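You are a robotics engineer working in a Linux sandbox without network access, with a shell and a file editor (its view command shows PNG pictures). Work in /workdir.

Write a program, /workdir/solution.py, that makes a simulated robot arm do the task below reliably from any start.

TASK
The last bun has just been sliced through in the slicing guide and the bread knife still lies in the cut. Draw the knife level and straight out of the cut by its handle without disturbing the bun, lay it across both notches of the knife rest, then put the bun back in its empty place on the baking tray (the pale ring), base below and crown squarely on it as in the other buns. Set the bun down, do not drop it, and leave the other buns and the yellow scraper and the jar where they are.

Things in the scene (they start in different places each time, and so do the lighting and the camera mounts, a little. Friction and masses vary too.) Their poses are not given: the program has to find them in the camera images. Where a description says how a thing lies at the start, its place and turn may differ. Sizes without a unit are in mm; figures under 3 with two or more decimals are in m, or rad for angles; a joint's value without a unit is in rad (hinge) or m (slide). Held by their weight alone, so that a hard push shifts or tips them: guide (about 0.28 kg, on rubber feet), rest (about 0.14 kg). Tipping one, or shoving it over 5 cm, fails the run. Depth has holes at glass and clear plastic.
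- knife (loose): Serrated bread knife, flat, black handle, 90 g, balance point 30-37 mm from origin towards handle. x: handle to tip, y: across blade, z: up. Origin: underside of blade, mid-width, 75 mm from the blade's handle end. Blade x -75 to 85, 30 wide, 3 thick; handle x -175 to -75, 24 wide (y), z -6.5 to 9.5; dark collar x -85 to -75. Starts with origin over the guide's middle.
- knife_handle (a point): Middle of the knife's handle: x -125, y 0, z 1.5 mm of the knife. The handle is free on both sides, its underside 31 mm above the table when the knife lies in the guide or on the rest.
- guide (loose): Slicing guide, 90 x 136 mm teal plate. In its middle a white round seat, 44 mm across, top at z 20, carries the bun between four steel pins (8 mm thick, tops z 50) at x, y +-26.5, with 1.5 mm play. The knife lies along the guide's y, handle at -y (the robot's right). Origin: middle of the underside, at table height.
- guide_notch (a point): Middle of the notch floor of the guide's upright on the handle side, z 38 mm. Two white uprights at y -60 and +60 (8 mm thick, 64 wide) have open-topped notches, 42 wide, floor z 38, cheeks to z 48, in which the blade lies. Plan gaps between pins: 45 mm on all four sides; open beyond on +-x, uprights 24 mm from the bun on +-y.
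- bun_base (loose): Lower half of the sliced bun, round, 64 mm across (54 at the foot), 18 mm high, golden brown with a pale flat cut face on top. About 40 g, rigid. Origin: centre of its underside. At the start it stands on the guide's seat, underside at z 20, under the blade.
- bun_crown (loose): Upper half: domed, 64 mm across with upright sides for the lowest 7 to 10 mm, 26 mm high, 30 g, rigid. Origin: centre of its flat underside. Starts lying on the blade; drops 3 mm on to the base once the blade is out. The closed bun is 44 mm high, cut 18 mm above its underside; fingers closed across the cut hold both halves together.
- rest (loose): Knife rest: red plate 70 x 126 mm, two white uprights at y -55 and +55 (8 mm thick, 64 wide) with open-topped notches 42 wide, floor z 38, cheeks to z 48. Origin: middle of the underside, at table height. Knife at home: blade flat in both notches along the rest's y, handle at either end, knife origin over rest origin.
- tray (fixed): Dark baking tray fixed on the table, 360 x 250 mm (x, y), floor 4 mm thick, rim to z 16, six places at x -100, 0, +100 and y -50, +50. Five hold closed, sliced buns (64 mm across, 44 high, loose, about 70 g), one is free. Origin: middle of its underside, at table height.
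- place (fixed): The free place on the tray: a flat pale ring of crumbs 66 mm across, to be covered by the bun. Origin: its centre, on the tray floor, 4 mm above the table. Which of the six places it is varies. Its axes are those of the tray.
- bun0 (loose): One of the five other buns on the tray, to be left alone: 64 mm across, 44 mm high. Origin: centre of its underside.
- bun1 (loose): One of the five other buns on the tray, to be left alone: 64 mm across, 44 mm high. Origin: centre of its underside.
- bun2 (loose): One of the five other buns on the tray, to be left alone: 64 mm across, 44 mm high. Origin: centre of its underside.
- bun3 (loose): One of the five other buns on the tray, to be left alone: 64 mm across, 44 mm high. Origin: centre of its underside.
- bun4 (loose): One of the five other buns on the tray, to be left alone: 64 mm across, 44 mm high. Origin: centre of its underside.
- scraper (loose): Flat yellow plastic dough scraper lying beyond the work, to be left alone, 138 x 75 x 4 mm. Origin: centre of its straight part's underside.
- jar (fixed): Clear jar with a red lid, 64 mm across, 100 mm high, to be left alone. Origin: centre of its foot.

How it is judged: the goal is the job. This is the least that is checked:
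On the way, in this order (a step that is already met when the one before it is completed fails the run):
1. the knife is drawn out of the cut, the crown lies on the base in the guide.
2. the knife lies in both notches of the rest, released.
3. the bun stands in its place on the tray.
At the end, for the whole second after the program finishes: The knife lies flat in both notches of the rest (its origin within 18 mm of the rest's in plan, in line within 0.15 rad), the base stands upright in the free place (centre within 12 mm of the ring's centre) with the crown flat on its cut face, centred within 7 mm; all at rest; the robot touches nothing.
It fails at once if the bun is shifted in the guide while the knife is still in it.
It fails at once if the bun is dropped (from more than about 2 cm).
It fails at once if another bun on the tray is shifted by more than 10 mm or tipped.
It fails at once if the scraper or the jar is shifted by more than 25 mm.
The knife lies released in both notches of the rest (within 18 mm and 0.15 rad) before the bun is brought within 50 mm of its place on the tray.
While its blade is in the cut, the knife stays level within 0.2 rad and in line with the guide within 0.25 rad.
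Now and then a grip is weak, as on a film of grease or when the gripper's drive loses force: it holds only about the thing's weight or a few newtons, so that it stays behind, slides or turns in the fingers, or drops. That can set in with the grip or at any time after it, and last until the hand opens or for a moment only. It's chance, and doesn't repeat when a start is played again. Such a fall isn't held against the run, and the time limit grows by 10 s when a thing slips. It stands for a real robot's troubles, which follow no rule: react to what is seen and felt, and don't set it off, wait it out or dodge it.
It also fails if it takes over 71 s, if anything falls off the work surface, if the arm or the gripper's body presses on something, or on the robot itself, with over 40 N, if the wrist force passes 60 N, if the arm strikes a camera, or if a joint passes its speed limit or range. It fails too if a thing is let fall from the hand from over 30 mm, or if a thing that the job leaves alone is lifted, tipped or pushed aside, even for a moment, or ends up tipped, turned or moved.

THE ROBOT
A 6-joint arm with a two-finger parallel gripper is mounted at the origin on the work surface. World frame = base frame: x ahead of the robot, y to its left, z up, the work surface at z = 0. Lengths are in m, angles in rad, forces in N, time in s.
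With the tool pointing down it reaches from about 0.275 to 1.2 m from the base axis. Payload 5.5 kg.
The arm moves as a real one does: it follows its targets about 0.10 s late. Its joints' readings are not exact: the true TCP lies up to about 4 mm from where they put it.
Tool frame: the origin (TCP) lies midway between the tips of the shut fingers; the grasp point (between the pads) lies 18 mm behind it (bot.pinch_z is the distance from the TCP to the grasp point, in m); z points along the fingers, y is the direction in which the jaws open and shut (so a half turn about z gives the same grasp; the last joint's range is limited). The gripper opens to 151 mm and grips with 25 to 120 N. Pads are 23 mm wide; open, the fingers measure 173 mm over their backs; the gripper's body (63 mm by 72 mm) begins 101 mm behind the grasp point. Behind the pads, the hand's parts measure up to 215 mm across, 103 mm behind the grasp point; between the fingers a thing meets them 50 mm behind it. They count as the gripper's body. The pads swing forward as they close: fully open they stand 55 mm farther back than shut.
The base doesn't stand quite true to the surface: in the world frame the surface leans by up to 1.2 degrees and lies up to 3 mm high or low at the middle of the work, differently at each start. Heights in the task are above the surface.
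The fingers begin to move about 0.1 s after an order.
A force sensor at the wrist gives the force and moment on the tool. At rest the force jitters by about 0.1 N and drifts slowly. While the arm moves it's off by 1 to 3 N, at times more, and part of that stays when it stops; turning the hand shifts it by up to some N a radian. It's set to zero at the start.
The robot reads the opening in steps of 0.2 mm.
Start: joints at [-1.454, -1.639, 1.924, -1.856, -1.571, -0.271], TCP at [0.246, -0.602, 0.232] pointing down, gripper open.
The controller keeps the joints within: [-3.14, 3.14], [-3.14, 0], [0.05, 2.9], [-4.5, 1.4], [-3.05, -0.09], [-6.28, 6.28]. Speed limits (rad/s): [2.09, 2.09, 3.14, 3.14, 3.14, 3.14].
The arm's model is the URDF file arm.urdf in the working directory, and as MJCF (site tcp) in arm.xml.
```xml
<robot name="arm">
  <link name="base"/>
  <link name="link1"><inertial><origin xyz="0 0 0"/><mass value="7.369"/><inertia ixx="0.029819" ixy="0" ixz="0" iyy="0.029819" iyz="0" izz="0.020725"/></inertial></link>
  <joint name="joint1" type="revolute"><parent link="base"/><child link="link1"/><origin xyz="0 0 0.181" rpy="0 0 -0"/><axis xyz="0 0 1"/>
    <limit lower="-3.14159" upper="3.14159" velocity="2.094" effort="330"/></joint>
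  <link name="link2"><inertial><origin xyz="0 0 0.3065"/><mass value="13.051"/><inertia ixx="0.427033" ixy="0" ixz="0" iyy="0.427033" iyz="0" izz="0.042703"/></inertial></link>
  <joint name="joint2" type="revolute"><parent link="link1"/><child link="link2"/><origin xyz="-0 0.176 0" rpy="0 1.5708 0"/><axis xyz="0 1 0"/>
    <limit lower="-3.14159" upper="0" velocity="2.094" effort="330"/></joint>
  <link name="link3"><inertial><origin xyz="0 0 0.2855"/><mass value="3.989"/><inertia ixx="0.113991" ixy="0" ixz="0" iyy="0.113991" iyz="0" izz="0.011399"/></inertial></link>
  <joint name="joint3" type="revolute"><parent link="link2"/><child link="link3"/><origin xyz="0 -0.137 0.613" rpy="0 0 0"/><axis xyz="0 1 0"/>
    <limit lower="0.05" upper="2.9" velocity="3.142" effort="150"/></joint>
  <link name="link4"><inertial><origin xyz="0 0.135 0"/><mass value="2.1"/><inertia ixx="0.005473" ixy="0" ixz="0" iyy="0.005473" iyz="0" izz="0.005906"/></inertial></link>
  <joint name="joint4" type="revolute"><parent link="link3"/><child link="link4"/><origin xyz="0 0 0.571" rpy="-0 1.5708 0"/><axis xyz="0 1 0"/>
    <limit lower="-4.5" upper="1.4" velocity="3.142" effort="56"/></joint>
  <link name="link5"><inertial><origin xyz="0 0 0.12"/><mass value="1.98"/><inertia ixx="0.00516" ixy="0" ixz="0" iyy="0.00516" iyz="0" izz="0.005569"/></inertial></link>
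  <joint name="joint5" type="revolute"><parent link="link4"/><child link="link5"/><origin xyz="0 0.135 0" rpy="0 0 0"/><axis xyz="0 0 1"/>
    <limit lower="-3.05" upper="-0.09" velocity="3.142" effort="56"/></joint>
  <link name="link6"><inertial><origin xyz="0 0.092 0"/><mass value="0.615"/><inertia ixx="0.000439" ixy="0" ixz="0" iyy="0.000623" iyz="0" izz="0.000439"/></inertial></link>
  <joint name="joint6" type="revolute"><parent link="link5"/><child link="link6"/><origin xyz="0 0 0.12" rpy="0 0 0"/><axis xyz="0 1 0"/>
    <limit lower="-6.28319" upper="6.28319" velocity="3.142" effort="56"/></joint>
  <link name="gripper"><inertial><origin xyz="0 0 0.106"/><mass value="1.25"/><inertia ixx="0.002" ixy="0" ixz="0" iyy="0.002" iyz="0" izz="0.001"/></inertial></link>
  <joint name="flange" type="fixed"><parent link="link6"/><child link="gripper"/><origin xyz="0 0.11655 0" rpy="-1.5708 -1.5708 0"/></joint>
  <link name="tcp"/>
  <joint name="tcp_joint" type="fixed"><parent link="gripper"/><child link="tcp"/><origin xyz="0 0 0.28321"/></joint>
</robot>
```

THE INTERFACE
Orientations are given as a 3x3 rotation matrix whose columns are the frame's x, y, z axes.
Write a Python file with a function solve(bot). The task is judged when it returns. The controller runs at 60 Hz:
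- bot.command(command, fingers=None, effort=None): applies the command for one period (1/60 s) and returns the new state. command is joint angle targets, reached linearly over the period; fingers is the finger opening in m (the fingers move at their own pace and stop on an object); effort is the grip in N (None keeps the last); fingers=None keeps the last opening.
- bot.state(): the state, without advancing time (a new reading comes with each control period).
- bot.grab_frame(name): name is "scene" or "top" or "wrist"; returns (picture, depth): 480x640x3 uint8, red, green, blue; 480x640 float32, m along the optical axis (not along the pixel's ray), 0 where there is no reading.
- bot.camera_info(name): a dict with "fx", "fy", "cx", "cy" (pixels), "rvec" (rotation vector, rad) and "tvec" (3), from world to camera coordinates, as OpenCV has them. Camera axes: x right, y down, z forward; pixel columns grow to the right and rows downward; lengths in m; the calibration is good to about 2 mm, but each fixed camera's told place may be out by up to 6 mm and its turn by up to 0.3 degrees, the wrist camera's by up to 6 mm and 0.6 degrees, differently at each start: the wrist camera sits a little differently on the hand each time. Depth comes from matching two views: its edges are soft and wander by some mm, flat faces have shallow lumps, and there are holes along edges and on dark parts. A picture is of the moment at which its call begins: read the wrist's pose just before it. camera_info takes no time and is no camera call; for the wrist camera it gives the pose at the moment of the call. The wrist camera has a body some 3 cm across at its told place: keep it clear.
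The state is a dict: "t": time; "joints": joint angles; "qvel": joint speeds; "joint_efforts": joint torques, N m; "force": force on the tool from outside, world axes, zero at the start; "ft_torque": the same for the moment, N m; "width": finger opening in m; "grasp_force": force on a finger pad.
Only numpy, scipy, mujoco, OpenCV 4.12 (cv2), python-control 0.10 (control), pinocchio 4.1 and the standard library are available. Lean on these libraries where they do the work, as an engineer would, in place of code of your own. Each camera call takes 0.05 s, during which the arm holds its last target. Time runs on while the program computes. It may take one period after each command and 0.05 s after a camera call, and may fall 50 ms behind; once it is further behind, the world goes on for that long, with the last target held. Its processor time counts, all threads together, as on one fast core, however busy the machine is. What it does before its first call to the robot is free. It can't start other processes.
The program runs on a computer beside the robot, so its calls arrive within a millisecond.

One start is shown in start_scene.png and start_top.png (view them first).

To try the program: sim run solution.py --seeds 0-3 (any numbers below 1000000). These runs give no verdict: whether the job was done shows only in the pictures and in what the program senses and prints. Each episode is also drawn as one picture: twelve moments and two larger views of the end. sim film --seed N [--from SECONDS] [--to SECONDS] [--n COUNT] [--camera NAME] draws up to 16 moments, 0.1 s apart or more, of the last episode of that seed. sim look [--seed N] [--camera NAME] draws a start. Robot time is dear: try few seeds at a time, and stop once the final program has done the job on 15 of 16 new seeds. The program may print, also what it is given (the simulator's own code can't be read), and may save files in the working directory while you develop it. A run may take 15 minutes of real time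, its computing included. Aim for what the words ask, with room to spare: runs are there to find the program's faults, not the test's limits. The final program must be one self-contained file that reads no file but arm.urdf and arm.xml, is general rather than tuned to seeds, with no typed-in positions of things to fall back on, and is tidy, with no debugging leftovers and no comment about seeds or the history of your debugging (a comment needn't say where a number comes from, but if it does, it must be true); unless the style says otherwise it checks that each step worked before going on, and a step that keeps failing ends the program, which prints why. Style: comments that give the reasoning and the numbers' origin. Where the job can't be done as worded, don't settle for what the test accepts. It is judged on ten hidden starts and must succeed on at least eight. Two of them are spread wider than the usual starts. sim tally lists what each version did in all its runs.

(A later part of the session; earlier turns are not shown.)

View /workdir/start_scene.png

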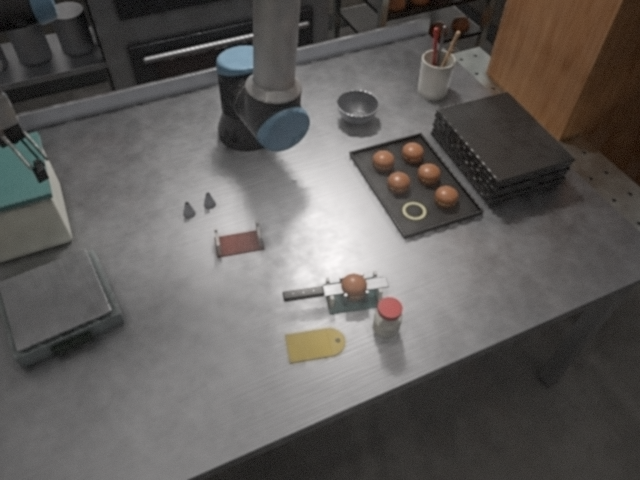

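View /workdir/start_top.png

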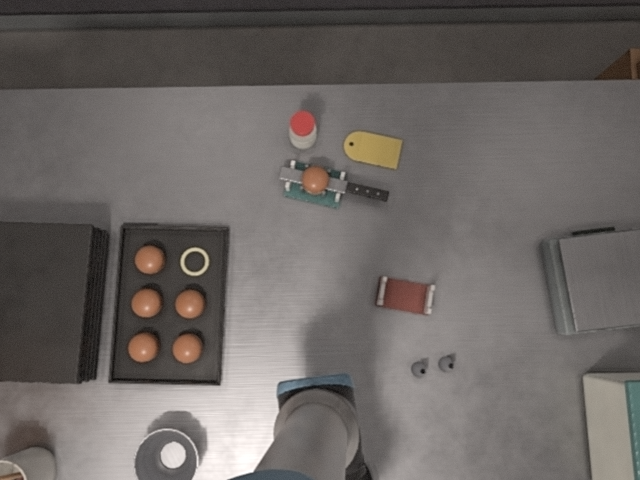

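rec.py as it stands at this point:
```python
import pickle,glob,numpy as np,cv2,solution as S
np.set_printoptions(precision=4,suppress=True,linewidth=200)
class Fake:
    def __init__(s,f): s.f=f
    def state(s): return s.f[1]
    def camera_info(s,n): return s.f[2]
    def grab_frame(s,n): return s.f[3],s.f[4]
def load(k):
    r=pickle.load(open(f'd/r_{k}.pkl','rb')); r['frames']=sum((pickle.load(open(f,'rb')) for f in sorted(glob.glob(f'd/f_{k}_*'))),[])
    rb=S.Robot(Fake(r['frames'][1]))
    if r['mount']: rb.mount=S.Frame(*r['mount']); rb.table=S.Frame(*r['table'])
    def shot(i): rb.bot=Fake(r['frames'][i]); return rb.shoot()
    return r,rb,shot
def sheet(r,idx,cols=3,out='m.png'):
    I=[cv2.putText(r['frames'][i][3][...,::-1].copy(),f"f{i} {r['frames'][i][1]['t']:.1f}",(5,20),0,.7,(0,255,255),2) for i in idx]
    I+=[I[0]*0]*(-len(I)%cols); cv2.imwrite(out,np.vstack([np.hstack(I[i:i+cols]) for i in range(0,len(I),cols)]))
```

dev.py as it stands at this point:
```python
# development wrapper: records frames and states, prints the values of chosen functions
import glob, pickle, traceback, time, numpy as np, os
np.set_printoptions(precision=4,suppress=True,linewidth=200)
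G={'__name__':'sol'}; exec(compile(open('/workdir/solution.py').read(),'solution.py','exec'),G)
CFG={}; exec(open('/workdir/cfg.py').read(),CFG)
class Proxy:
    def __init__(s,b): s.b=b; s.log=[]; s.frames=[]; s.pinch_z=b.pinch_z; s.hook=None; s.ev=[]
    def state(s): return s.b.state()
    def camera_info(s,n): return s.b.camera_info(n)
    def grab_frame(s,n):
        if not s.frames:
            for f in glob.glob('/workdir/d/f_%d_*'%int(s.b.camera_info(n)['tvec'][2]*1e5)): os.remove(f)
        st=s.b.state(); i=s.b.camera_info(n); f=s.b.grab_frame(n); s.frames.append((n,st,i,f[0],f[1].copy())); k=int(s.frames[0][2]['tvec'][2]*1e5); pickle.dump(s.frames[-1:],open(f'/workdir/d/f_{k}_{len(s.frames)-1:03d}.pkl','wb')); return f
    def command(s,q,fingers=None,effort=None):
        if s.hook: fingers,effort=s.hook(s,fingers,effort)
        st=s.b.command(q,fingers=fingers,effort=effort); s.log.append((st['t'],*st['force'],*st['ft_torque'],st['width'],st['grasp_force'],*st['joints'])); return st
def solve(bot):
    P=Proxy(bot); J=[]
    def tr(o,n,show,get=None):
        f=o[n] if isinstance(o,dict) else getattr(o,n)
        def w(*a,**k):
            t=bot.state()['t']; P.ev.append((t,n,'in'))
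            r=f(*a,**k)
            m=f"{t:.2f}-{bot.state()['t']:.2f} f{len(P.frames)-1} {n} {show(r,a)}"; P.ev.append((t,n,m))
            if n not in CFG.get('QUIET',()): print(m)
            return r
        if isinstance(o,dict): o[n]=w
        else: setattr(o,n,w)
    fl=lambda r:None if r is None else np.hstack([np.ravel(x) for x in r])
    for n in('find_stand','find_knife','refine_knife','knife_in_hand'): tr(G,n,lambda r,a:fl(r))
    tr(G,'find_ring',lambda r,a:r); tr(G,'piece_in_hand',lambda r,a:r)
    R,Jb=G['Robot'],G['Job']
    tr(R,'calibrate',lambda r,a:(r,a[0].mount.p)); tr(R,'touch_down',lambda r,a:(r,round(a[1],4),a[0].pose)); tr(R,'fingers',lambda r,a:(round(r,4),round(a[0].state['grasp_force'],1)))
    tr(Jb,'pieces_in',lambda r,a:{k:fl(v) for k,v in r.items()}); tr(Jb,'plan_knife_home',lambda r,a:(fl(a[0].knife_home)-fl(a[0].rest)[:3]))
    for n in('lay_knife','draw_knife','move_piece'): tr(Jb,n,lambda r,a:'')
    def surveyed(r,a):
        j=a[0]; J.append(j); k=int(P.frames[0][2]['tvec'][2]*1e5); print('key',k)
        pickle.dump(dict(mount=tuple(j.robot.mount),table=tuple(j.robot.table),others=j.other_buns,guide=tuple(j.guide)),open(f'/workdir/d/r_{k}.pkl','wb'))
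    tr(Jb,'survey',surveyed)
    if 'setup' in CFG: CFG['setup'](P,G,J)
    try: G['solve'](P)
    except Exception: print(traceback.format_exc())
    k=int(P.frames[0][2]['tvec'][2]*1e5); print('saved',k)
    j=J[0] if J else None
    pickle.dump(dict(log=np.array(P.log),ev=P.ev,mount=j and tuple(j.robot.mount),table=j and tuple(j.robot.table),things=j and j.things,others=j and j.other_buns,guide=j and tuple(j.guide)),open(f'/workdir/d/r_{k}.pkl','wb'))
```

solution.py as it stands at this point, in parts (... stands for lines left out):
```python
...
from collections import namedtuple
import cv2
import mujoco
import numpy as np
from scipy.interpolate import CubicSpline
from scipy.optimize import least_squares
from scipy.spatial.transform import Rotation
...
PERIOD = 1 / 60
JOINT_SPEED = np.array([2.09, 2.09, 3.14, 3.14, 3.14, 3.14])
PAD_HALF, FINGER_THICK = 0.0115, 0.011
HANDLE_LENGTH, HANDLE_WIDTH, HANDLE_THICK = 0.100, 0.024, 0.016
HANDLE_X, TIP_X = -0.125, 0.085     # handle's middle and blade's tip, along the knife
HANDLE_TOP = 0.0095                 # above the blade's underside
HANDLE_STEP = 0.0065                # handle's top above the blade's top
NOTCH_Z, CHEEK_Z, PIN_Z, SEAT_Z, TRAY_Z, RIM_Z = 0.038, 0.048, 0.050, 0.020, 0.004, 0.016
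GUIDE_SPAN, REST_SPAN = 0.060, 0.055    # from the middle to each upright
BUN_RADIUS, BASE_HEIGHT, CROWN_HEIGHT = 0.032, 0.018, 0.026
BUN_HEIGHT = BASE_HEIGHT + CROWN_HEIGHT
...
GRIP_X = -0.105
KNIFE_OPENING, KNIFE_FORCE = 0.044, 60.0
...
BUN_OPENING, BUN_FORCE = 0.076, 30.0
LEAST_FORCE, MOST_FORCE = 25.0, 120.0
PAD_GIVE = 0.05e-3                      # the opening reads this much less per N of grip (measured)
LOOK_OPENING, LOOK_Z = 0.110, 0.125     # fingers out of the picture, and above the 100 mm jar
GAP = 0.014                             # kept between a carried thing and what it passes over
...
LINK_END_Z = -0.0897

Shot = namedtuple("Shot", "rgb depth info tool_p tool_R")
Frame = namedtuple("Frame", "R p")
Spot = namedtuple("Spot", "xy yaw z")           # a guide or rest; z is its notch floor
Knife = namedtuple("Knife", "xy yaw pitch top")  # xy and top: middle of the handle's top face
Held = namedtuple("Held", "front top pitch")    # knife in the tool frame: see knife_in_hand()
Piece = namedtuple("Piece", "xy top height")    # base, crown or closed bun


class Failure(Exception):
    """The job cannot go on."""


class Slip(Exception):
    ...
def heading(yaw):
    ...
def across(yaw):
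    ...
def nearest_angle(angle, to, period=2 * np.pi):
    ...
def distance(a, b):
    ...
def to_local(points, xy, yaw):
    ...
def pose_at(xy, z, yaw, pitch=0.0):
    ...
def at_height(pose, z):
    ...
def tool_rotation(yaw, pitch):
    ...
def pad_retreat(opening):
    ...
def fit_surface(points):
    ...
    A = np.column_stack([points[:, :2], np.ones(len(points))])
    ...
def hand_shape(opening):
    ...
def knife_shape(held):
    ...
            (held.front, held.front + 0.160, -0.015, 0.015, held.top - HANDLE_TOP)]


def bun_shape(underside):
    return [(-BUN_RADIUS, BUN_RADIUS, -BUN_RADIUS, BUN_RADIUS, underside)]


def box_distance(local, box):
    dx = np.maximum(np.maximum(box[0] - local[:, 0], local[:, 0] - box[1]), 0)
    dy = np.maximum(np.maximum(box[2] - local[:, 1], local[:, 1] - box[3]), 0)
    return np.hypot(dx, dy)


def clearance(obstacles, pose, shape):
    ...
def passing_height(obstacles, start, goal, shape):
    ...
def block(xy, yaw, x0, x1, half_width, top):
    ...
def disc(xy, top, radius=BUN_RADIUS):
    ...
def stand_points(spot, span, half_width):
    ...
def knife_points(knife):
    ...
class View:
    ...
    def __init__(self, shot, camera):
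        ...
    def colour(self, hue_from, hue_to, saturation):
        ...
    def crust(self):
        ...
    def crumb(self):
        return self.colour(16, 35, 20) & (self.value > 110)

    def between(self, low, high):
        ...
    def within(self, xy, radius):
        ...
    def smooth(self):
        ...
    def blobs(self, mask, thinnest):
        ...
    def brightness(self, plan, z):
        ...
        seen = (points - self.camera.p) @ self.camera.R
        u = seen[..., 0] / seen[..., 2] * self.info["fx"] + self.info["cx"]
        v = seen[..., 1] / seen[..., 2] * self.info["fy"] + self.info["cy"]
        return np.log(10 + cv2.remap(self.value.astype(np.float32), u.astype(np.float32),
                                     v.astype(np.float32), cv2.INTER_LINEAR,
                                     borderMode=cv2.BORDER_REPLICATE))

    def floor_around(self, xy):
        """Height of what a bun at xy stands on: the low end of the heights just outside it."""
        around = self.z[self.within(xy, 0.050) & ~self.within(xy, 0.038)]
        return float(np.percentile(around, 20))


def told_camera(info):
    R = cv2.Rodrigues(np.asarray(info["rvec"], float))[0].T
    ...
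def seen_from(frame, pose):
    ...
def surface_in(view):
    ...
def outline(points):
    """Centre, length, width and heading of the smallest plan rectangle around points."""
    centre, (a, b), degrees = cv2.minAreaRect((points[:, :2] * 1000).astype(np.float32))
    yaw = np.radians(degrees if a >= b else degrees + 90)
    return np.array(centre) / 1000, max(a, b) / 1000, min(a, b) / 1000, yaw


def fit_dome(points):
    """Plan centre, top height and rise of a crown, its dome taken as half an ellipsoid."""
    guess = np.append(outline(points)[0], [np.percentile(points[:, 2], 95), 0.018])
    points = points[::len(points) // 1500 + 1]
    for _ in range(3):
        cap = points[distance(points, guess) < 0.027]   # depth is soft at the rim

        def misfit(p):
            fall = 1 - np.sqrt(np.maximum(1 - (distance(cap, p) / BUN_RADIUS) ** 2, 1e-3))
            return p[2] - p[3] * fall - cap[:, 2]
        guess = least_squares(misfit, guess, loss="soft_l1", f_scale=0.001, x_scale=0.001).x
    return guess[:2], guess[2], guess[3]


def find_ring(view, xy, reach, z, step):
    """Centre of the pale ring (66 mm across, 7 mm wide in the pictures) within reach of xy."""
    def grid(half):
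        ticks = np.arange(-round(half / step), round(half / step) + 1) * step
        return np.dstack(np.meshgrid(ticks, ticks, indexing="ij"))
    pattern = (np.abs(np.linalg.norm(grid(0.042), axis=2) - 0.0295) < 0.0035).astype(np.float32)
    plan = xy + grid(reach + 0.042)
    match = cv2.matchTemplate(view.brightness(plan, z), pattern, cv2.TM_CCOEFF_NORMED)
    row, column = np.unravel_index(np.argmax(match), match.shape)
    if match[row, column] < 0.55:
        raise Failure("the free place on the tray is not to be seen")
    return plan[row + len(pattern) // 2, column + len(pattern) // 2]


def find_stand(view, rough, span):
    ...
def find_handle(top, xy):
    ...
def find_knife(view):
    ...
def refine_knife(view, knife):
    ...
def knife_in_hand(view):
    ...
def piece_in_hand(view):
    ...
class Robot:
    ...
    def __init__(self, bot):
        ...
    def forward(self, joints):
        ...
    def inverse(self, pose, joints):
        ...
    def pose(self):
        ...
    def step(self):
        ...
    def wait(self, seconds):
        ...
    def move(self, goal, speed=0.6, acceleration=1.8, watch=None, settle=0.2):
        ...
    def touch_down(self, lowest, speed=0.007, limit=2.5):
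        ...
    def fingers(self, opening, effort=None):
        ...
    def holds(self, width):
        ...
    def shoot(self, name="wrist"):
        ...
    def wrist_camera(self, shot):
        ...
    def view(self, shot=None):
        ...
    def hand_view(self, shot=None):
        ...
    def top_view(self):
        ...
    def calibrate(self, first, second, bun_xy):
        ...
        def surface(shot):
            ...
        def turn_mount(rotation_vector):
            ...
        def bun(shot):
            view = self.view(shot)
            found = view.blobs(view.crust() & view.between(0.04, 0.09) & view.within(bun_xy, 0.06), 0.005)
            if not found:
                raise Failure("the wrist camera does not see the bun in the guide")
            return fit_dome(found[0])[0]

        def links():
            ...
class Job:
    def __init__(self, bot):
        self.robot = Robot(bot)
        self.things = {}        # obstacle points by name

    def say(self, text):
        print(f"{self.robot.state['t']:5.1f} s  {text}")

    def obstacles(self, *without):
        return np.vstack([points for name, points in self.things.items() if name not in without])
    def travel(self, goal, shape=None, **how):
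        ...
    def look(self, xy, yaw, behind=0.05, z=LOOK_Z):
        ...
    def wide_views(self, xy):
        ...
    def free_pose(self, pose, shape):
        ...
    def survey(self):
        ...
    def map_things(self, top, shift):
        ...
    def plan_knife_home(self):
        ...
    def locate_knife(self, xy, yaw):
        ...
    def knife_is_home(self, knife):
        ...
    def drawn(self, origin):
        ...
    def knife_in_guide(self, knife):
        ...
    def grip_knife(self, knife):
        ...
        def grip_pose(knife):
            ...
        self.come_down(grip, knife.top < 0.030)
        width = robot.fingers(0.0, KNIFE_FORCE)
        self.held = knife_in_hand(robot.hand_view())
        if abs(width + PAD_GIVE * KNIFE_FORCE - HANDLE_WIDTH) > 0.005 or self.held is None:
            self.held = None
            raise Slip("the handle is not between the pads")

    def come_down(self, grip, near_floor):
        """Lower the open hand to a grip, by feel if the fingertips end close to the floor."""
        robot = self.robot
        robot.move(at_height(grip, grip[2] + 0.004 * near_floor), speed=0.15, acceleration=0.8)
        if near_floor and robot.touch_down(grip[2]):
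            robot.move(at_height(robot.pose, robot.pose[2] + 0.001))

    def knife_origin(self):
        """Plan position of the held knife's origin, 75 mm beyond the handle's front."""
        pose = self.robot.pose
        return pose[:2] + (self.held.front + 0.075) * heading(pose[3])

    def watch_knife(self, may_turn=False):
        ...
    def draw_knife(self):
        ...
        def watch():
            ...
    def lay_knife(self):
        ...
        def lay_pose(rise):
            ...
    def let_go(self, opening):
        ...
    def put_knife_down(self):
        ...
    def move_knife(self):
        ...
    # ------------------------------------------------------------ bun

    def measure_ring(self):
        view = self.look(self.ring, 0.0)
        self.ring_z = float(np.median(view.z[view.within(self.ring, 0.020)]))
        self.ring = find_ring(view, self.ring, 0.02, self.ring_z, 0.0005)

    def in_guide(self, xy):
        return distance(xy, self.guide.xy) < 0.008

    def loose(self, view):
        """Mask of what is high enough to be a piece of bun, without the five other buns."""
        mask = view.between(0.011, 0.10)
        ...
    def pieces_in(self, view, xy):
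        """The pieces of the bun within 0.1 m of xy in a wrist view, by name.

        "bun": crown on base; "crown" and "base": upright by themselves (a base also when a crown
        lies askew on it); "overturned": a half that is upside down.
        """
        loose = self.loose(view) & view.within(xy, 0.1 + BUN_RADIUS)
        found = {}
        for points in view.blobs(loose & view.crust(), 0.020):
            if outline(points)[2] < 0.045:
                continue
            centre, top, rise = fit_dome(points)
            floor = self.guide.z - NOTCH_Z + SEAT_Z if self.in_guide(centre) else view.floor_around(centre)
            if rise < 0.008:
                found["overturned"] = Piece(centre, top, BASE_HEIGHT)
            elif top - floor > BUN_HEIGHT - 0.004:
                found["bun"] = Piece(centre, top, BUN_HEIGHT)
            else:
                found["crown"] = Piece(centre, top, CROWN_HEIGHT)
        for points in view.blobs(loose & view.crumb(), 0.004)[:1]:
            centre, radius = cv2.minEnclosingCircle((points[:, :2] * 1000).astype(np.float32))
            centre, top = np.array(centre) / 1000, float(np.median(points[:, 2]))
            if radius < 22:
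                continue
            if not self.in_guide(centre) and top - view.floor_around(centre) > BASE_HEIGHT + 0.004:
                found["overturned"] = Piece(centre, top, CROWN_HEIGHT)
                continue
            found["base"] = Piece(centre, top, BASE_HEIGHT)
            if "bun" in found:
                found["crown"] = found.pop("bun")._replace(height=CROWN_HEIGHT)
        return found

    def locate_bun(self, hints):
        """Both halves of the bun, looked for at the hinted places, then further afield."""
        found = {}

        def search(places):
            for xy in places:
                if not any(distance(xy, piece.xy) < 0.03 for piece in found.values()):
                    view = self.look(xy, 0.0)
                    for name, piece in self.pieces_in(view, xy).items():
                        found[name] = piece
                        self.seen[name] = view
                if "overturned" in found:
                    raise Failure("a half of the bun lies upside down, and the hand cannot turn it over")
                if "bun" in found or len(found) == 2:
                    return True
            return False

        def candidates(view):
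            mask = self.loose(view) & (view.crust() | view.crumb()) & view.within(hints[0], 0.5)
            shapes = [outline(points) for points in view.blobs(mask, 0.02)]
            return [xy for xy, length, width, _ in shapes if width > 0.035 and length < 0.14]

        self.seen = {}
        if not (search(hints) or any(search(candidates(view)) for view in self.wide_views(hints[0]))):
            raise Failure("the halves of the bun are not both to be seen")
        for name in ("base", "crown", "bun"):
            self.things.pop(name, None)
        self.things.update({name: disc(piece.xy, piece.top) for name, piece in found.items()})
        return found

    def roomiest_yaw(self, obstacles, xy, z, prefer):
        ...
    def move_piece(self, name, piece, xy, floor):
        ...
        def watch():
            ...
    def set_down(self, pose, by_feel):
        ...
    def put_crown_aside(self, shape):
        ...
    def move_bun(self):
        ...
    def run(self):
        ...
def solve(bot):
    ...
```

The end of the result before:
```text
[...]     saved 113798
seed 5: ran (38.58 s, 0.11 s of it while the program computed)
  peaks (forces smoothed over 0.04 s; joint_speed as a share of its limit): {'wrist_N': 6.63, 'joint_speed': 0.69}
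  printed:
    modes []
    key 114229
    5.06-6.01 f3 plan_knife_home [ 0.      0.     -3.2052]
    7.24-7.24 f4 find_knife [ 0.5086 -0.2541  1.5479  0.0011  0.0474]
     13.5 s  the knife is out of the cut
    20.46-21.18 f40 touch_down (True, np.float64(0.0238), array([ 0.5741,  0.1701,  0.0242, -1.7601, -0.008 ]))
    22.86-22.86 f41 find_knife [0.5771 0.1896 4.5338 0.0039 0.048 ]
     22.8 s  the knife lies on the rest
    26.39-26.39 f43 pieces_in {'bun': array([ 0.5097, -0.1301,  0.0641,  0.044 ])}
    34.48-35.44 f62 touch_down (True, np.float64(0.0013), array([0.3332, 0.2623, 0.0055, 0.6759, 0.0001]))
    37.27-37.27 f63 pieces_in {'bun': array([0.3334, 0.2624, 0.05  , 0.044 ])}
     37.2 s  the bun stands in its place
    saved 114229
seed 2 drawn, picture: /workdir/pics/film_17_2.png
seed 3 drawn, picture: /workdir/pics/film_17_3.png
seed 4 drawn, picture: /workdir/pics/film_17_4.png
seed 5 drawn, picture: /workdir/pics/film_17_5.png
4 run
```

```bash
cd /workdir; python - <<'E'
from rec import *
r,rb,shot=load(110625); r2,rb2,shot2=load(114657)
r['frames']+= [r2['frames'][i] for i in (42,43,44)]; n=len(r['frames'])
sheet(r,[47,48,49,n-3,n-2,n-1])
for nm,v in (('over',rb.view(shot(49))),('base',rb2.view(shot2(43)))):
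    m=v.crumb()&v.between(.011,.1); print(nm,m.sum(),[np.percentile(c[m],[2,25,50,75,98]) for c in (v.hue,v.saturation,v.value,v.z)])
E
sim film --seed 2 --from 30.2 --to 31.7 --n 16 --camera wrist
```

View /workdir/m.png

View /workdir/pics/part_4_2.png

```text
over 5248 [array([18., 25., 25., 25., 25.]), array([35., 50., 50., 51., 54.]), array([172., 222., 223., 225., 244.]), array([0.015 , 0.0236, 0.0297, 0.0352, 0.0403])]
base 545 [array([16., 18., 21., 24., 25.]), array([26.76, 44.  , 48.  , 54.  , 69.12]), array([112., 135., 159., 171., 180.]), array([0.0199, 0.0342, 0.0377, 0.041 , 0.0494])]
picture: /workdir/pics/part_4_2.png
```

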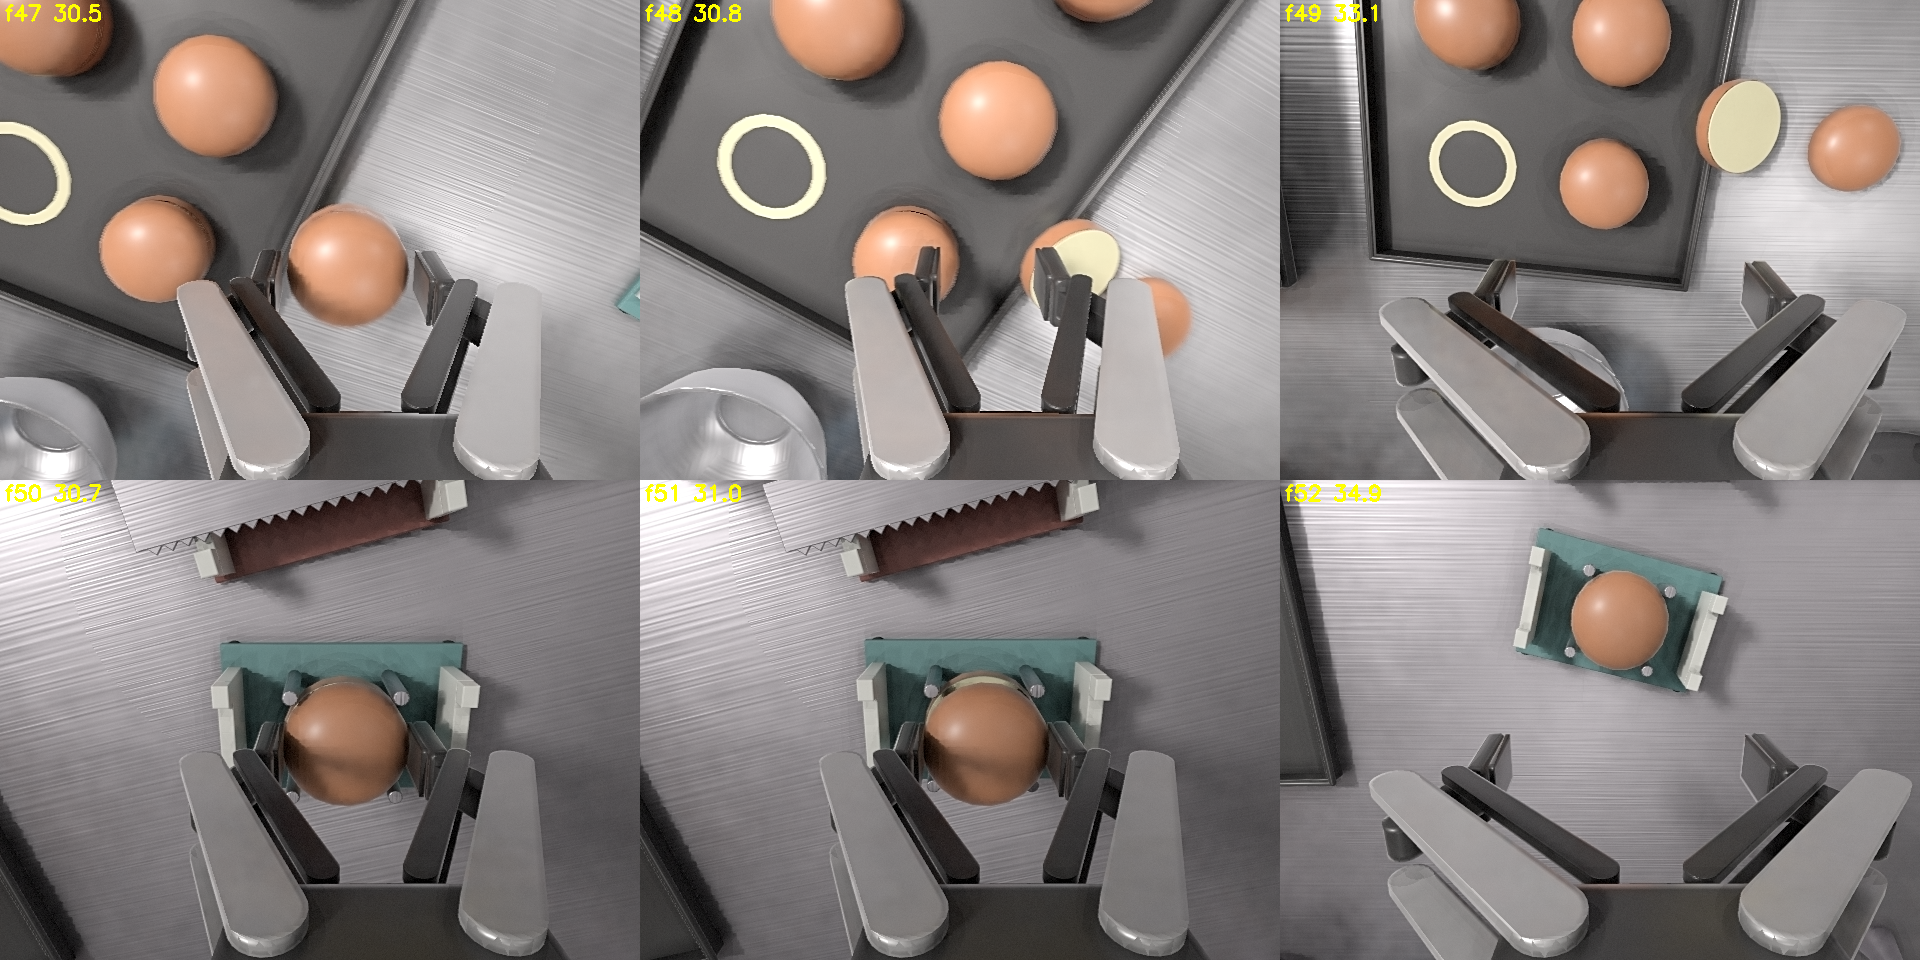

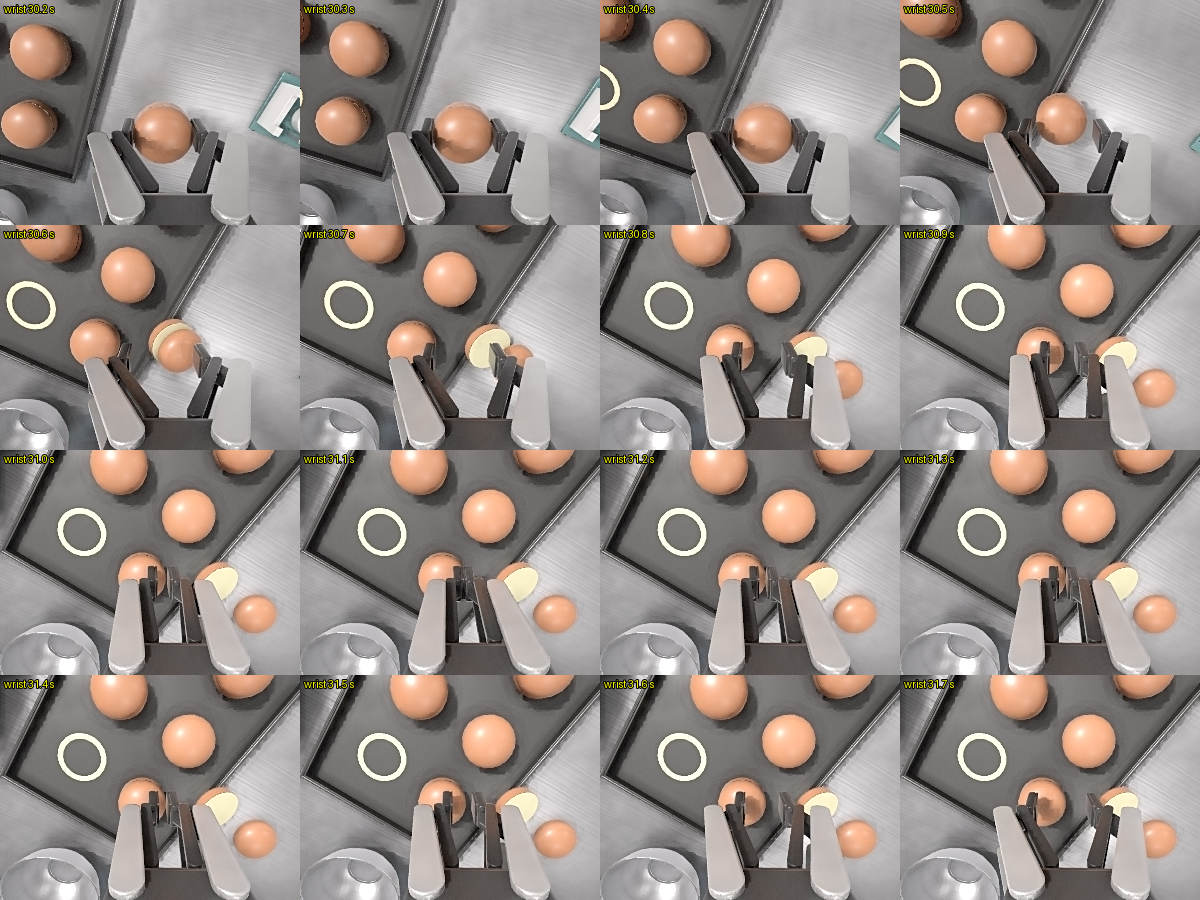

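```bash
cd /workdir; cat > t2.py <<'E'
from rec import *
for f in sorted(glob.glob('d/r_*')):
    k=f[4:-4]; r,rb,shot=load(k); out=[];W=[]
    for i,fr in enumerate(r['frames']):
        if .06<fr[1]['width']<.066:
            v=rb.view(shot(i)); m=v.colour(19,32,28)&(v.value>110)&v.between(.011,.1)
            out.append((int((v.crumb()&v.between(.011,.1)).sum()),int(m.sum()),sum(map(len,v.blobs(m,.004)))))
        if i in(1,2,3):
            v=rb.view(shot(i)); m=v.between(.044,.052)&(v.value>150)&~v.crust()&(v.hue>15)&(v.hue<45); W.append(np.percentile(v.saturation[m],[50,90]))
    print(k,np.max(out,axis=0),np.array(W).tolist())
E
python t2.py
```

```text
110429 [275 149   0] [[5.0, 5.0], [4.0, 4.0], [4.0, 5.0]]
110574 [229 115   0] [[7.0, 7.900000000000006], [7.0, 8.0], [7.0, 7.0]]
110625 [1 0 0] [[4.0, 4.0], [4.0, 4.800000000000001], [1.0, 10.8]]
113798 [249 118   0] [[6.0, 6.0], [6.0, 6.0], [6.0, 7.0]]
114229 [355 160  44] [[1.0, 4.0], [4.0, 4.0], [84.0, 109.2]]
114657 [950 388 144] [[10.0, 11.0], [9.0, 11.0], [10.0, 12.0]]
```

```bash
cd /workdir; python - <<'E'
s=open('solution.py').read()
def rep(a,b):
    global s
    assert s.count(a)==1,(s.count(a),a); s=s.replace(a,b)
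def cut(a,b,new):
    global s
    i=s.index(a); j=s.index(b,i); s=s[:i]+new+s[j:]
rep("return self.colour(16, 35, 20) & (self.value > 110)","return self.colour(19, 33, 20) & (self.value > 110)")
rep('''Piece = namedtuple("Piece", "xy top height")    # base, crown or closed bun
''','''# Base, crown or closed bun. xy and top: middle of its top; lean: the plan part of its axis;
# skew: for a closed bun, the way from the base's centre to the crown's.
Piece = namedtuple("Piece", "xy top height lean skew", defaults=(np.zeros(2), np.zeros(2)))
''')
cut("def fit_dome(","def find_ring(",'''def axis_of(lean):
    return np.append(lean, np.sqrt(max(1 - lean @ lean, 0.0)))


def fit_crown(points):
    """The crown, its dome taken as half an ellipsoid, or None if the points are not domed."""
    points = points[::len(points) // 1500 + 1]

    def misfit(p, cap):
        axis = axis_of(p[4:6] if len(p) > 4 else np.zeros(2))
        up = (cap - p[:3]) @ axis
        radial = np.sum((cap - p[:3]) ** 2, axis=1) - up ** 2
        return up + p[3] * (1 - np.sqrt(np.maximum(1 - radial / BUN_RADIUS ** 2, 1e-3)))

    def fit(p):
        for _ in range(3):
            cap = points[distance(points, p[:2] - (0.010 * p[4:6] if len(p) > 4 else 0)) < 0.026]  # soft rim
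            p = least_squares(misfit, p, args=(cap,), loss="soft_l1", f_scale=0.001,
                              x_scale=[0.001] * 4 + [0.05] * (len(p) - 4), max_nfev=20).x
        return p

    level = fit(np.append(outline(points)[0], [np.percentile(points[:, 2], 95), 0.018]))
    leaning = fit(np.append(level, [0.0, 0.0]))
    if leaning[3] < 0.008:
        return None
    # Lean and place are hard to tell apart, so a small lean is taken for none.
    if np.linalg.norm(leaning[4:]) < 0.12:
        return Piece(level[:2], level[2], CROWN_HEIGHT)
    return Piece(leaning[:2], leaning[2], CROWN_HEIGHT, leaning[4:])


def fit_cut_face(points):
    """A half with its cut face up, or None. A crescent of the face is enough to find its circle."""
    middle = np.median(points, axis=0)
    inner = points
    for limit in (0.004, 0.002, 0.002):
        normal = np.linalg.svd(inner - inner.mean(axis=0), full_matrices=False)[2][2]
        middle = inner.mean(axis=0)
        misfit = np.abs((points - middle) @ normal)
        inner = points[misfit <= max(limit, np.median(misfit))]
    centre, radius = cv2.minEnclosingCircle((inner[:, :2] * 1000).astype(np.float32))
    if not 0.022 < radius / 1000 < BUN_RADIUS + 0.006:
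        return None
    centre = np.array(centre) / 1000
    lean = normal[:2] * np.sign(normal[2])
    # A thin crescent is mostly soft edge and says nothing about lean.
    if np.linalg.norm(lean) < 0.08 or outline(inner)[2] < 0.035:
        return Piece(centre, float(np.median(points[:, 2])), BASE_HEIGHT)
    return Piece(centre, middle[2] - (centre - middle[:2]) @ normal[:2] / normal[2], BASE_HEIGHT, lean)


''')
rep('''            if not found:
                raise Failure("the wrist camera does not see the bun in the guide")
            return fit_dome(found[0])[0]
''','''            crown = fit_crown(found[0]) if found else None
            if crown is None:
                raise Failure("the wrist camera does not see the bun in the guide")
            return crown.xy
''')
cut("    def come_down(","    def knife_origin(",'''    def come_down(self, grip, by_feel):
        """Lower the open hand to a grip; by feel at the end if the fingertips may meet the floor."""
        robot = self.robot
        robot.move(at_height(grip, grip[2] + 0.005 * by_feel), speed=0.15, acceleration=0.8)
        if by_feel and robot.touch_down(grip[2]):
            robot.move(at_height(robot.pose, robot.pose[2] + 0.001))

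''')
cut("    def in_guide(","    def run(",'''    def in_guide(self, piece):
        return distance(piece.xy, self.guide.xy) < 0.008 and piece.top < SEAT_Z + BUN_HEIGHT + 0.006

    def loose(self, view):
        """Mask of what is high enough to be a piece of bun, without the five other buns."""
        mask = view.between(0.011, 0.11)
        for xy in self.other_buns:
            mask &= ~view.within(xy, BUN_RADIUS + 0.004)
        return mask

    def pieces_in(self, view):
        """The upright halves of the bun that lie wholly in a wrist view, as (name, piece)."""
        loose = self.loose(view)
        for points in view.blobs(loose & view.crust(), 0.020):
            crown = fit_crown(points) if outline(points)[2] > 0.045 else None
            if crown and view.shows(crown):
                floor = SEAT_Z if self.in_guide(crown) else view.floor_around(crown.xy)
                closed = crown.top - floor > BUN_HEIGHT - 0.004 and not crown.lean.any()
                yield "crown", crown._replace(height=BUN_HEIGHT if closed else CROWN_HEIGHT)
        for points in view.blobs(loose & view.crumb(), 0.004):
            base = fit_cut_face(points)
            if base and view.shows(base):
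                yield "base", base

    def locate_bun(self, hints):
        """The bun by name: closed as "bun", or as "base" and "crown".

        It is looked for at the hinted places first, then further afield.
        """
        found = {}
        self.seen = {}

        def search(places):
            for xy in places:
                if any(distance(xy, piece.xy) < 0.03 for piece in found.values()):
                    continue
                view = self.look(xy, 0.0)
                for name, piece in self.pieces_in(view):
                    if name not in found or distance(piece.xy, xy) < 0.03:
                        found[name], self.seen[name] = piece, view
                if len(found) == 2 or any(piece.height == BUN_HEIGHT for piece in found.values()):
                    return True
            return False

        def candidates(view):
            shapes = map(outline, view.blobs(self.loose(view) & (view.crust() | view.crumb()), 0.02))
            return [xy for xy, length, width, _ in shapes if width > 0.035 and length < 0.14]

        if not (search(hints) or any(search(candidates(view)) for view in self.wide_views(hints[0]))):
            raise Failure("a half of the bun is lost or lies upside down; this program cannot turn it over")
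        crown, base = found["crown"], found.get("base")
        skew = crown.xy - base.xy if base else np.zeros(2)
        # Closing the fingers squares a crown that lies flat on the base up to 16 mm off centre.
        if crown.height == BUN_HEIGHT and np.linalg.norm(skew) < 0.016:
            found = {"bun": crown._replace(xy=crown.xy - skew / 2, skew=skew)}
            self.seen["bun"] = self.seen["crown"]
        else:
            found["crown"] = crown._replace(height=CROWN_HEIGHT)
        for name in ("base", "crown", "bun"):
            self.things.pop(name, None)
        self.things.update({name: disc(piece.xy, piece.top) for name, piece in found.items()})
        return found

    def roomiest_yaw(self, obstacles, pose, spread=np.pi / 2):
        """Heading within spread of the pose's that leaves the open fingers most room, up to 15 mm."""
        obstacles = obstacles[(distance(obstacles, pose) < 0.12) & (distance(obstacles, pose) > BUN_RADIUS + 0.004)]
        shape = hand_shape(BUN_OPENING)
        return max(pose[3] + np.linspace(-spread, spread, 19),
                   key=lambda yaw: min(clearance(obstacles, pose_at(pose, pose[2], yaw), shape), 0.015)
                   - 0.002 * abs(yaw - pose[3]))

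    def bun_grip(self, name, piece):
        """Hand pose for gripping a piece of the bun."""
        view = self.seen[name]
        # The pads reach 12 mm below the cut of a closed bun; a crown is upright only for its
        # lowest 7 mm, so there they go down to 2 mm above its underside.
        depth = piece.height - (0.002 if name == "crown" else 0.006) + pad_retreat(2 * BUN_RADIUS)
        tcp = np.append(piece.xy, piece.top) - depth * axis_of(piece.lean)
        if piece.lean.any():
            # The fingers close along the level diameter, and the hand leans as the piece does.
            yaw = nearest_angle(np.arctan2(piece.lean[1], piece.lean[0]), 0.0, np.pi)
            return np.array([*tcp, yaw, np.arcsin(piece.lean @ heading(yaw))])
        if self.in_guide(piece):
            # The draw leaves the crown 2 mm off along the guide, so closing that way squares it.
            self.guide = find_stand(view, self.guide, GUIDE_SPAN)
            return pose_at(self.guide.xy, tcp[2], self.guide.yaw - np.pi / 2)
        near = view.xyz[::3, ::3][view.between(TRAY_Z + 0.004, 0.11)[::3, ::3]]
        if piece.skew.any():
            yaw = nearest_angle(np.arctan2(piece.skew[1], piece.skew[0]) + np.pi / 2, 0.0, np.pi)
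            return np.array([*tcp, self.roomiest_yaw(near, np.append(tcp, yaw), 0.5), 0.0])
        return np.array([*tcp, self.roomiest_yaw(near, np.append(tcp, 0.0)), 0.0])

    def watch_piece(self, name):
        """Height of the held piece's top above the TCP."""
        robot = self.robot
        shot = robot.shoot()
        top = piece_in_hand(robot.hand_view(shot))
        if top is None or not robot.holds(2 * BUN_RADIUS):
            raise Slip(f"the {name} has left the pads")
        if name == "bun":
            # The crown hides the base in the hand, so a lost base shows by its bared cut face.
            view = robot.view(shot)
            faces = view.blobs(view.crumb() & self.loose(view), 0.005)
            if any(len(face) > 150 and face[:, 2].mean() < robot.pose[2] for face in faces):
                raise Slip("the base has parted from the crown")
        return top

    def move_piece(self, name, piece, xy, floor):
        """Carry a piece of the bun to xy and set it down on what is there at height floor."""
        robot = self.robot
        grip = self.bun_grip(name, piece)
        robot.opening = BUN_OPENING + np.linalg.norm(piece.skew)
        self.travel(at_height(grip, piece.top + 0.005))
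        del self.things[name]
        try:
            self.come_down(grip, not self.in_guide(piece))
            grip = robot.pose
            if abs(robot.fingers(0.0, BUN_FORCE) + PAD_GIVE * BUN_FORCE - 2 * BUN_RADIUS) > 0.004:
                raise Slip(f"the {name} is not squarely between the pads")
            top = self.watch_piece(name)
            shape = bun_shape(top - piece.height - BUN_RADIUS * abs(grip[4])) + hand_shape(2 * BUN_RADIUS)
            # Straight up and slowly: between the pins there are only 1.5 mm of play.
            clear = max(passing_height(self.obstacles(), grip, grip, shape), grip[2] + 0.02)
            robot.move(at_height(grip, clear), speed=0.08, acceleration=0.4, watch=lambda: self.watch_piece(name))
            if top - self.watch_piece(name) > 0.003:
                raise Slip(f"the {name} slides in the fingers")
        except Slip as slip:
            self.say(str(slip))
            # Back to where it was taken from; a piece that has sunk meets its support 12 mm sooner at most.
            self.set_down(grip, 0.016)
            return
        goal = pose_at(xy, floor + piece.height - top, grip[3])
        goal[3] = self.roomiest_yaw(self.obstacles(), goal)
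        try:
            self.travel(at_height(goal, passing_height(self.obstacles(), goal, goal, shape)), shape,
                        speed=0.3, acceleration=0.7, watch=lambda: self.watch_piece(name))
            sunk = top - self.watch_piece(name)
        except Slip as slip:
            self.say(str(slip))
            self.lost_at = robot.pose[:2]
            self.put_piece_aside(shape, min(piece.height, CROWN_HEIGHT))
            return
        self.set_down(at_height(goal, goal[2] + sunk), 0.004)

    def set_down(self, pose, by_feel):
        """Lower what the hand holds to a pose, the last part of the way by feel, and let go."""
        robot = self.robot
        if robot.holds(2 * BUN_RADIUS) and robot.state["grasp_force"] > 0:
            if robot.pose[2] > pose[2] + by_feel:
                robot.move(at_height(pose, pose[2] + by_feel), speed=0.1, acceleration=0.5)
            robot.touch_down(pose[2] - 0.005, speed=max(0.007, by_feel / 1.3))
        self.let_go(BUN_OPENING)

    def put_piece_aside(self, shape, height):
        """After a loss on the way, set what the hand may still hold down on bare table."""
        robot = self.robot
        shot = robot.shoot()
        top = piece_in_hand(robot.hand_view(shot))
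        if top is None or not robot.holds(2 * BUN_RADIUS):
            self.let_go(BUN_OPENING)
            return
        view = robot.view(shot)
        fallen = view.xyz[::4, ::4][(self.loose(view) & view.crumb())[::4, ::4]]
        self.things["base"] = np.vstack([fallen, disc(self.lost_at, TRAY_Z + BASE_HEIGHT)])
        free = self.free_pose(robot.pose, BUN_ROOM)
        self.travel(free, shape, speed=0.3, acceleration=0.7)
        # Down until the piece or the fingertips meet the table.
        self.set_down(at_height(free, max(height - top, -pad_retreat(2 * BUN_RADIUS))), 0.006)

    def move_bun(self):
        """Look at how the bun lies and make the one move that this calls for, until it is home."""
        hints = [self.guide.xy]
        for attempts_left in range(6, -1, -1):
            found = self.locate_bun(hints)
            bun, base, crown = (found.get(name) for name in ("bun", "base", "crown"))
            if bun and distance(bun.xy, self.ring) < 0.006 and np.linalg.norm(bun.skew) < 0.004:
                self.say("the bun stands in its place")
                return
            if not attempts_left:
                raise Failure("the bun could not be put in its place")
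            if bun:
                name, xy, floor = "bun", self.ring, self.ring_z
            elif distance(base.xy, self.ring) < 0.006 and not base.lean.any():
                name, xy, floor = "crown", base.xy, base.top
            elif (distance(crown.xy, self.ring) < 2 * BUN_RADIUS + 0.008
                  or (distance(crown.xy, base.xy) < 2 * BUN_RADIUS - 0.004 and crown.top > base.top + 0.010)):
                # The crown is in the base's way or lies on it.
                aside = self.free_pose(pose_at(crown.xy, 0.0, 0.0), BUN_ROOM)
                name, xy, floor = "crown", aside[:2], 0.0
            else:
                name, xy, floor = "base", self.ring, self.ring_z
            self.lost_at = None
            self.move_piece(name, found[name], xy, floor)
            hints = [self.robot.pose[:2]] + ([] if self.lost_at is None else [self.lost_at])
            hints += [piece.xy for other, piece in found.items() if other != name] + [found[name].xy]

''')
rep('''def box_distance(''','''# Room for a piece of bun on the table with the open fingers on any side of it.
BUN_ROOM = [(-0.040, 0.040, -0.050, 0.050, 0.0)]


def box_distance(''')
rep('''    def floor_around(''','''    def shows(self, piece):
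        """Whether a piece of bun lies wholly inside the picture and is not behind the hand."""
        rim = (disc(piece.xy, piece.top - 0.005) - self.camera.p) @ self.camera.R
        u = np.round(rim[:, 0] / rim[:, 2] * self.info["fx"] + self.info["cx"]).astype(int)
        v = np.round(rim[:, 1] / rim[:, 2] * self.info["fy"] + self.info["cy"]).astype(int)
        return (u.min() >= 0 and u.max() < 640 and v.min() >= 0 and v.max() < 480
                and not np.any(self.z[v, u] > 0.115))

    def floor_around(''')
rep("        self.things = {}        # obstacle points by name\n",'''        self.things = {}        # obstacle points by name
        self.guide = self.rest = self.knife_home = self.ring = self.ring_z = None
        self.other_buns = []
        self.held = None        # the knife in the hand, as last seen
        self.seen = {}          # the view in which each piece of the bun was last found
        self.lost_at = None     # where the hand was when a piece fell
''')
rep("        found = {}\n        self.seen = {}\n","        found = {}\n")
rep("with the open fingers on any side of it","with the open fingers at its sides")
open('solution.py','w').write(s)
s=open('dev.py').read()
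s=s.replace("tr(Jb,'pieces_in',lambda r,a:","tr(Jb,'locate_bun',lambda r,a:")
open('dev.py','w').write(s)
E
cat > t3.py <<'E'
from rec import *
import time,sys
for f in sorted(glob.glob('d/r_*')):
    k=f[4:-4]; r,rb,shot=load(k)
    if not r.get('others'): continue
    J=S.Job(rb.bot); J.robot=rb; J.other_buns=r['others']; J.guide=S.Spot(*r['guide']); fp=[]
    for i,fr in enumerate(r['frames']):
        if i and fr[1]['width']>.1:
            v=rb.view(shot(i)); t=time.time(); P=list(J.pieces_in(v)); t=time.time()-t
            if P: print(k,i,round(t,2),[(n,np.hstack(p)[:6]) for n,p in P])
        if .06<fr[1]['width']<.066:
            v=rb.view(shot(i)); fp+=[(i,len(b)) for b in v.blobs(v.crumb()&J.loose(v),.005)]
    print(fp)
E
python t3.py
```

```text
110625 1 0.03 [('crown', array([ 0.4288, -0.1038,  0.0676,  0.044 ,  0.    ,  0.    ]))]
110625 2 0.02 [('crown', array([ 0.4289, -0.1038,  0.0677,  0.044 ,  0.    ,  0.    ]))]
110625 3 0.03 [('crown', array([ 0.4289, -0.1017,  0.0668,  0.044 ,  0.    ,  0.    ]))]
110625 34 0.02 [('crown', array([ 0.4287, -0.1065,  0.0646,  0.044 ,  0.    ,  0.    ]))]
110625 49 0.04 [('crown', array([0.361 , 0.0918, 0.0267, 0.026 , 0.    , 0.    ])), ('base', array([ 0.3784,  0.1797,  0.0285,  0.018 , -0.0447, -0.4273]))]
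[]
113798 1 0.04 [('crown', array([ 0.4994, -0.1007,  0.0675,  0.044 ,  0.    ,  0.    ]))]
113798 2 0.04 [('crown', array([ 0.4992, -0.1008,  0.0676,  0.044 ,  0.    ,  0.    ]))]
113798 3 0.04 [('crown', array([ 0.5203, -0.0985,  0.0615,  0.026 ,  0.6383,  0.034 ]))]
113798 42 0.04 [('crown', array([ 0.4999, -0.1035,  0.0647,  0.044 ,  0.    ,  0.    ]))]
113798 61 0.04 [('crown', array([0.4484, 0.2833, 0.0501, 0.044 , 0.    , 0.    ]))]
[]
114229 1 0.04 [('crown', array([ 0.5103, -0.1277,  0.0671,  0.044 ,  0.    ,  0.    ]))]
114229 2 0.04 [('crown', array([ 0.5104, -0.1276,  0.0669,  0.044 ,  0.    ,  0.    ]))]
114229 43 0.03 [('crown', array([ 0.5097, -0.1301,  0.0641,  0.044 ,  0.    ,  0.    ]))]
114229 63 0.04 [('crown', array([0.3334, 0.2623, 0.0499, 0.044 , 0.    , 0.    ]))]
[]
114657 1 0.04 [('crown', array([ 0.5712, -0.0332,  0.0673,  0.044 ,  0.    ,  0.    ]))]
114657 2 0.03 [('crown', array([ 0.5713, -0.0332,  0.0672,  0.044 ,  0.    ,  0.    ]))]
114657 3 0.04 [('crown', array([ 0.5722, -0.0329,  0.0667,  0.044 ,  0.    ,  0.    ]))]
114657 40 0.04 [('crown', array([ 0.5703, -0.0357,  0.0645,  0.044 ,  0.    ,  0.    ]))]
114657 44 0.03 [('crown', array([ 0.5709, -0.0346,  0.0644,  0.044 ,  0.    ,  0.    ]))]
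114657 61 0.04 [('crown', array([0.5143, 0.2736, 0.0489, 0.044 , 0.    , 0.    ]))]
[(59, 55), (60, 77)]
```

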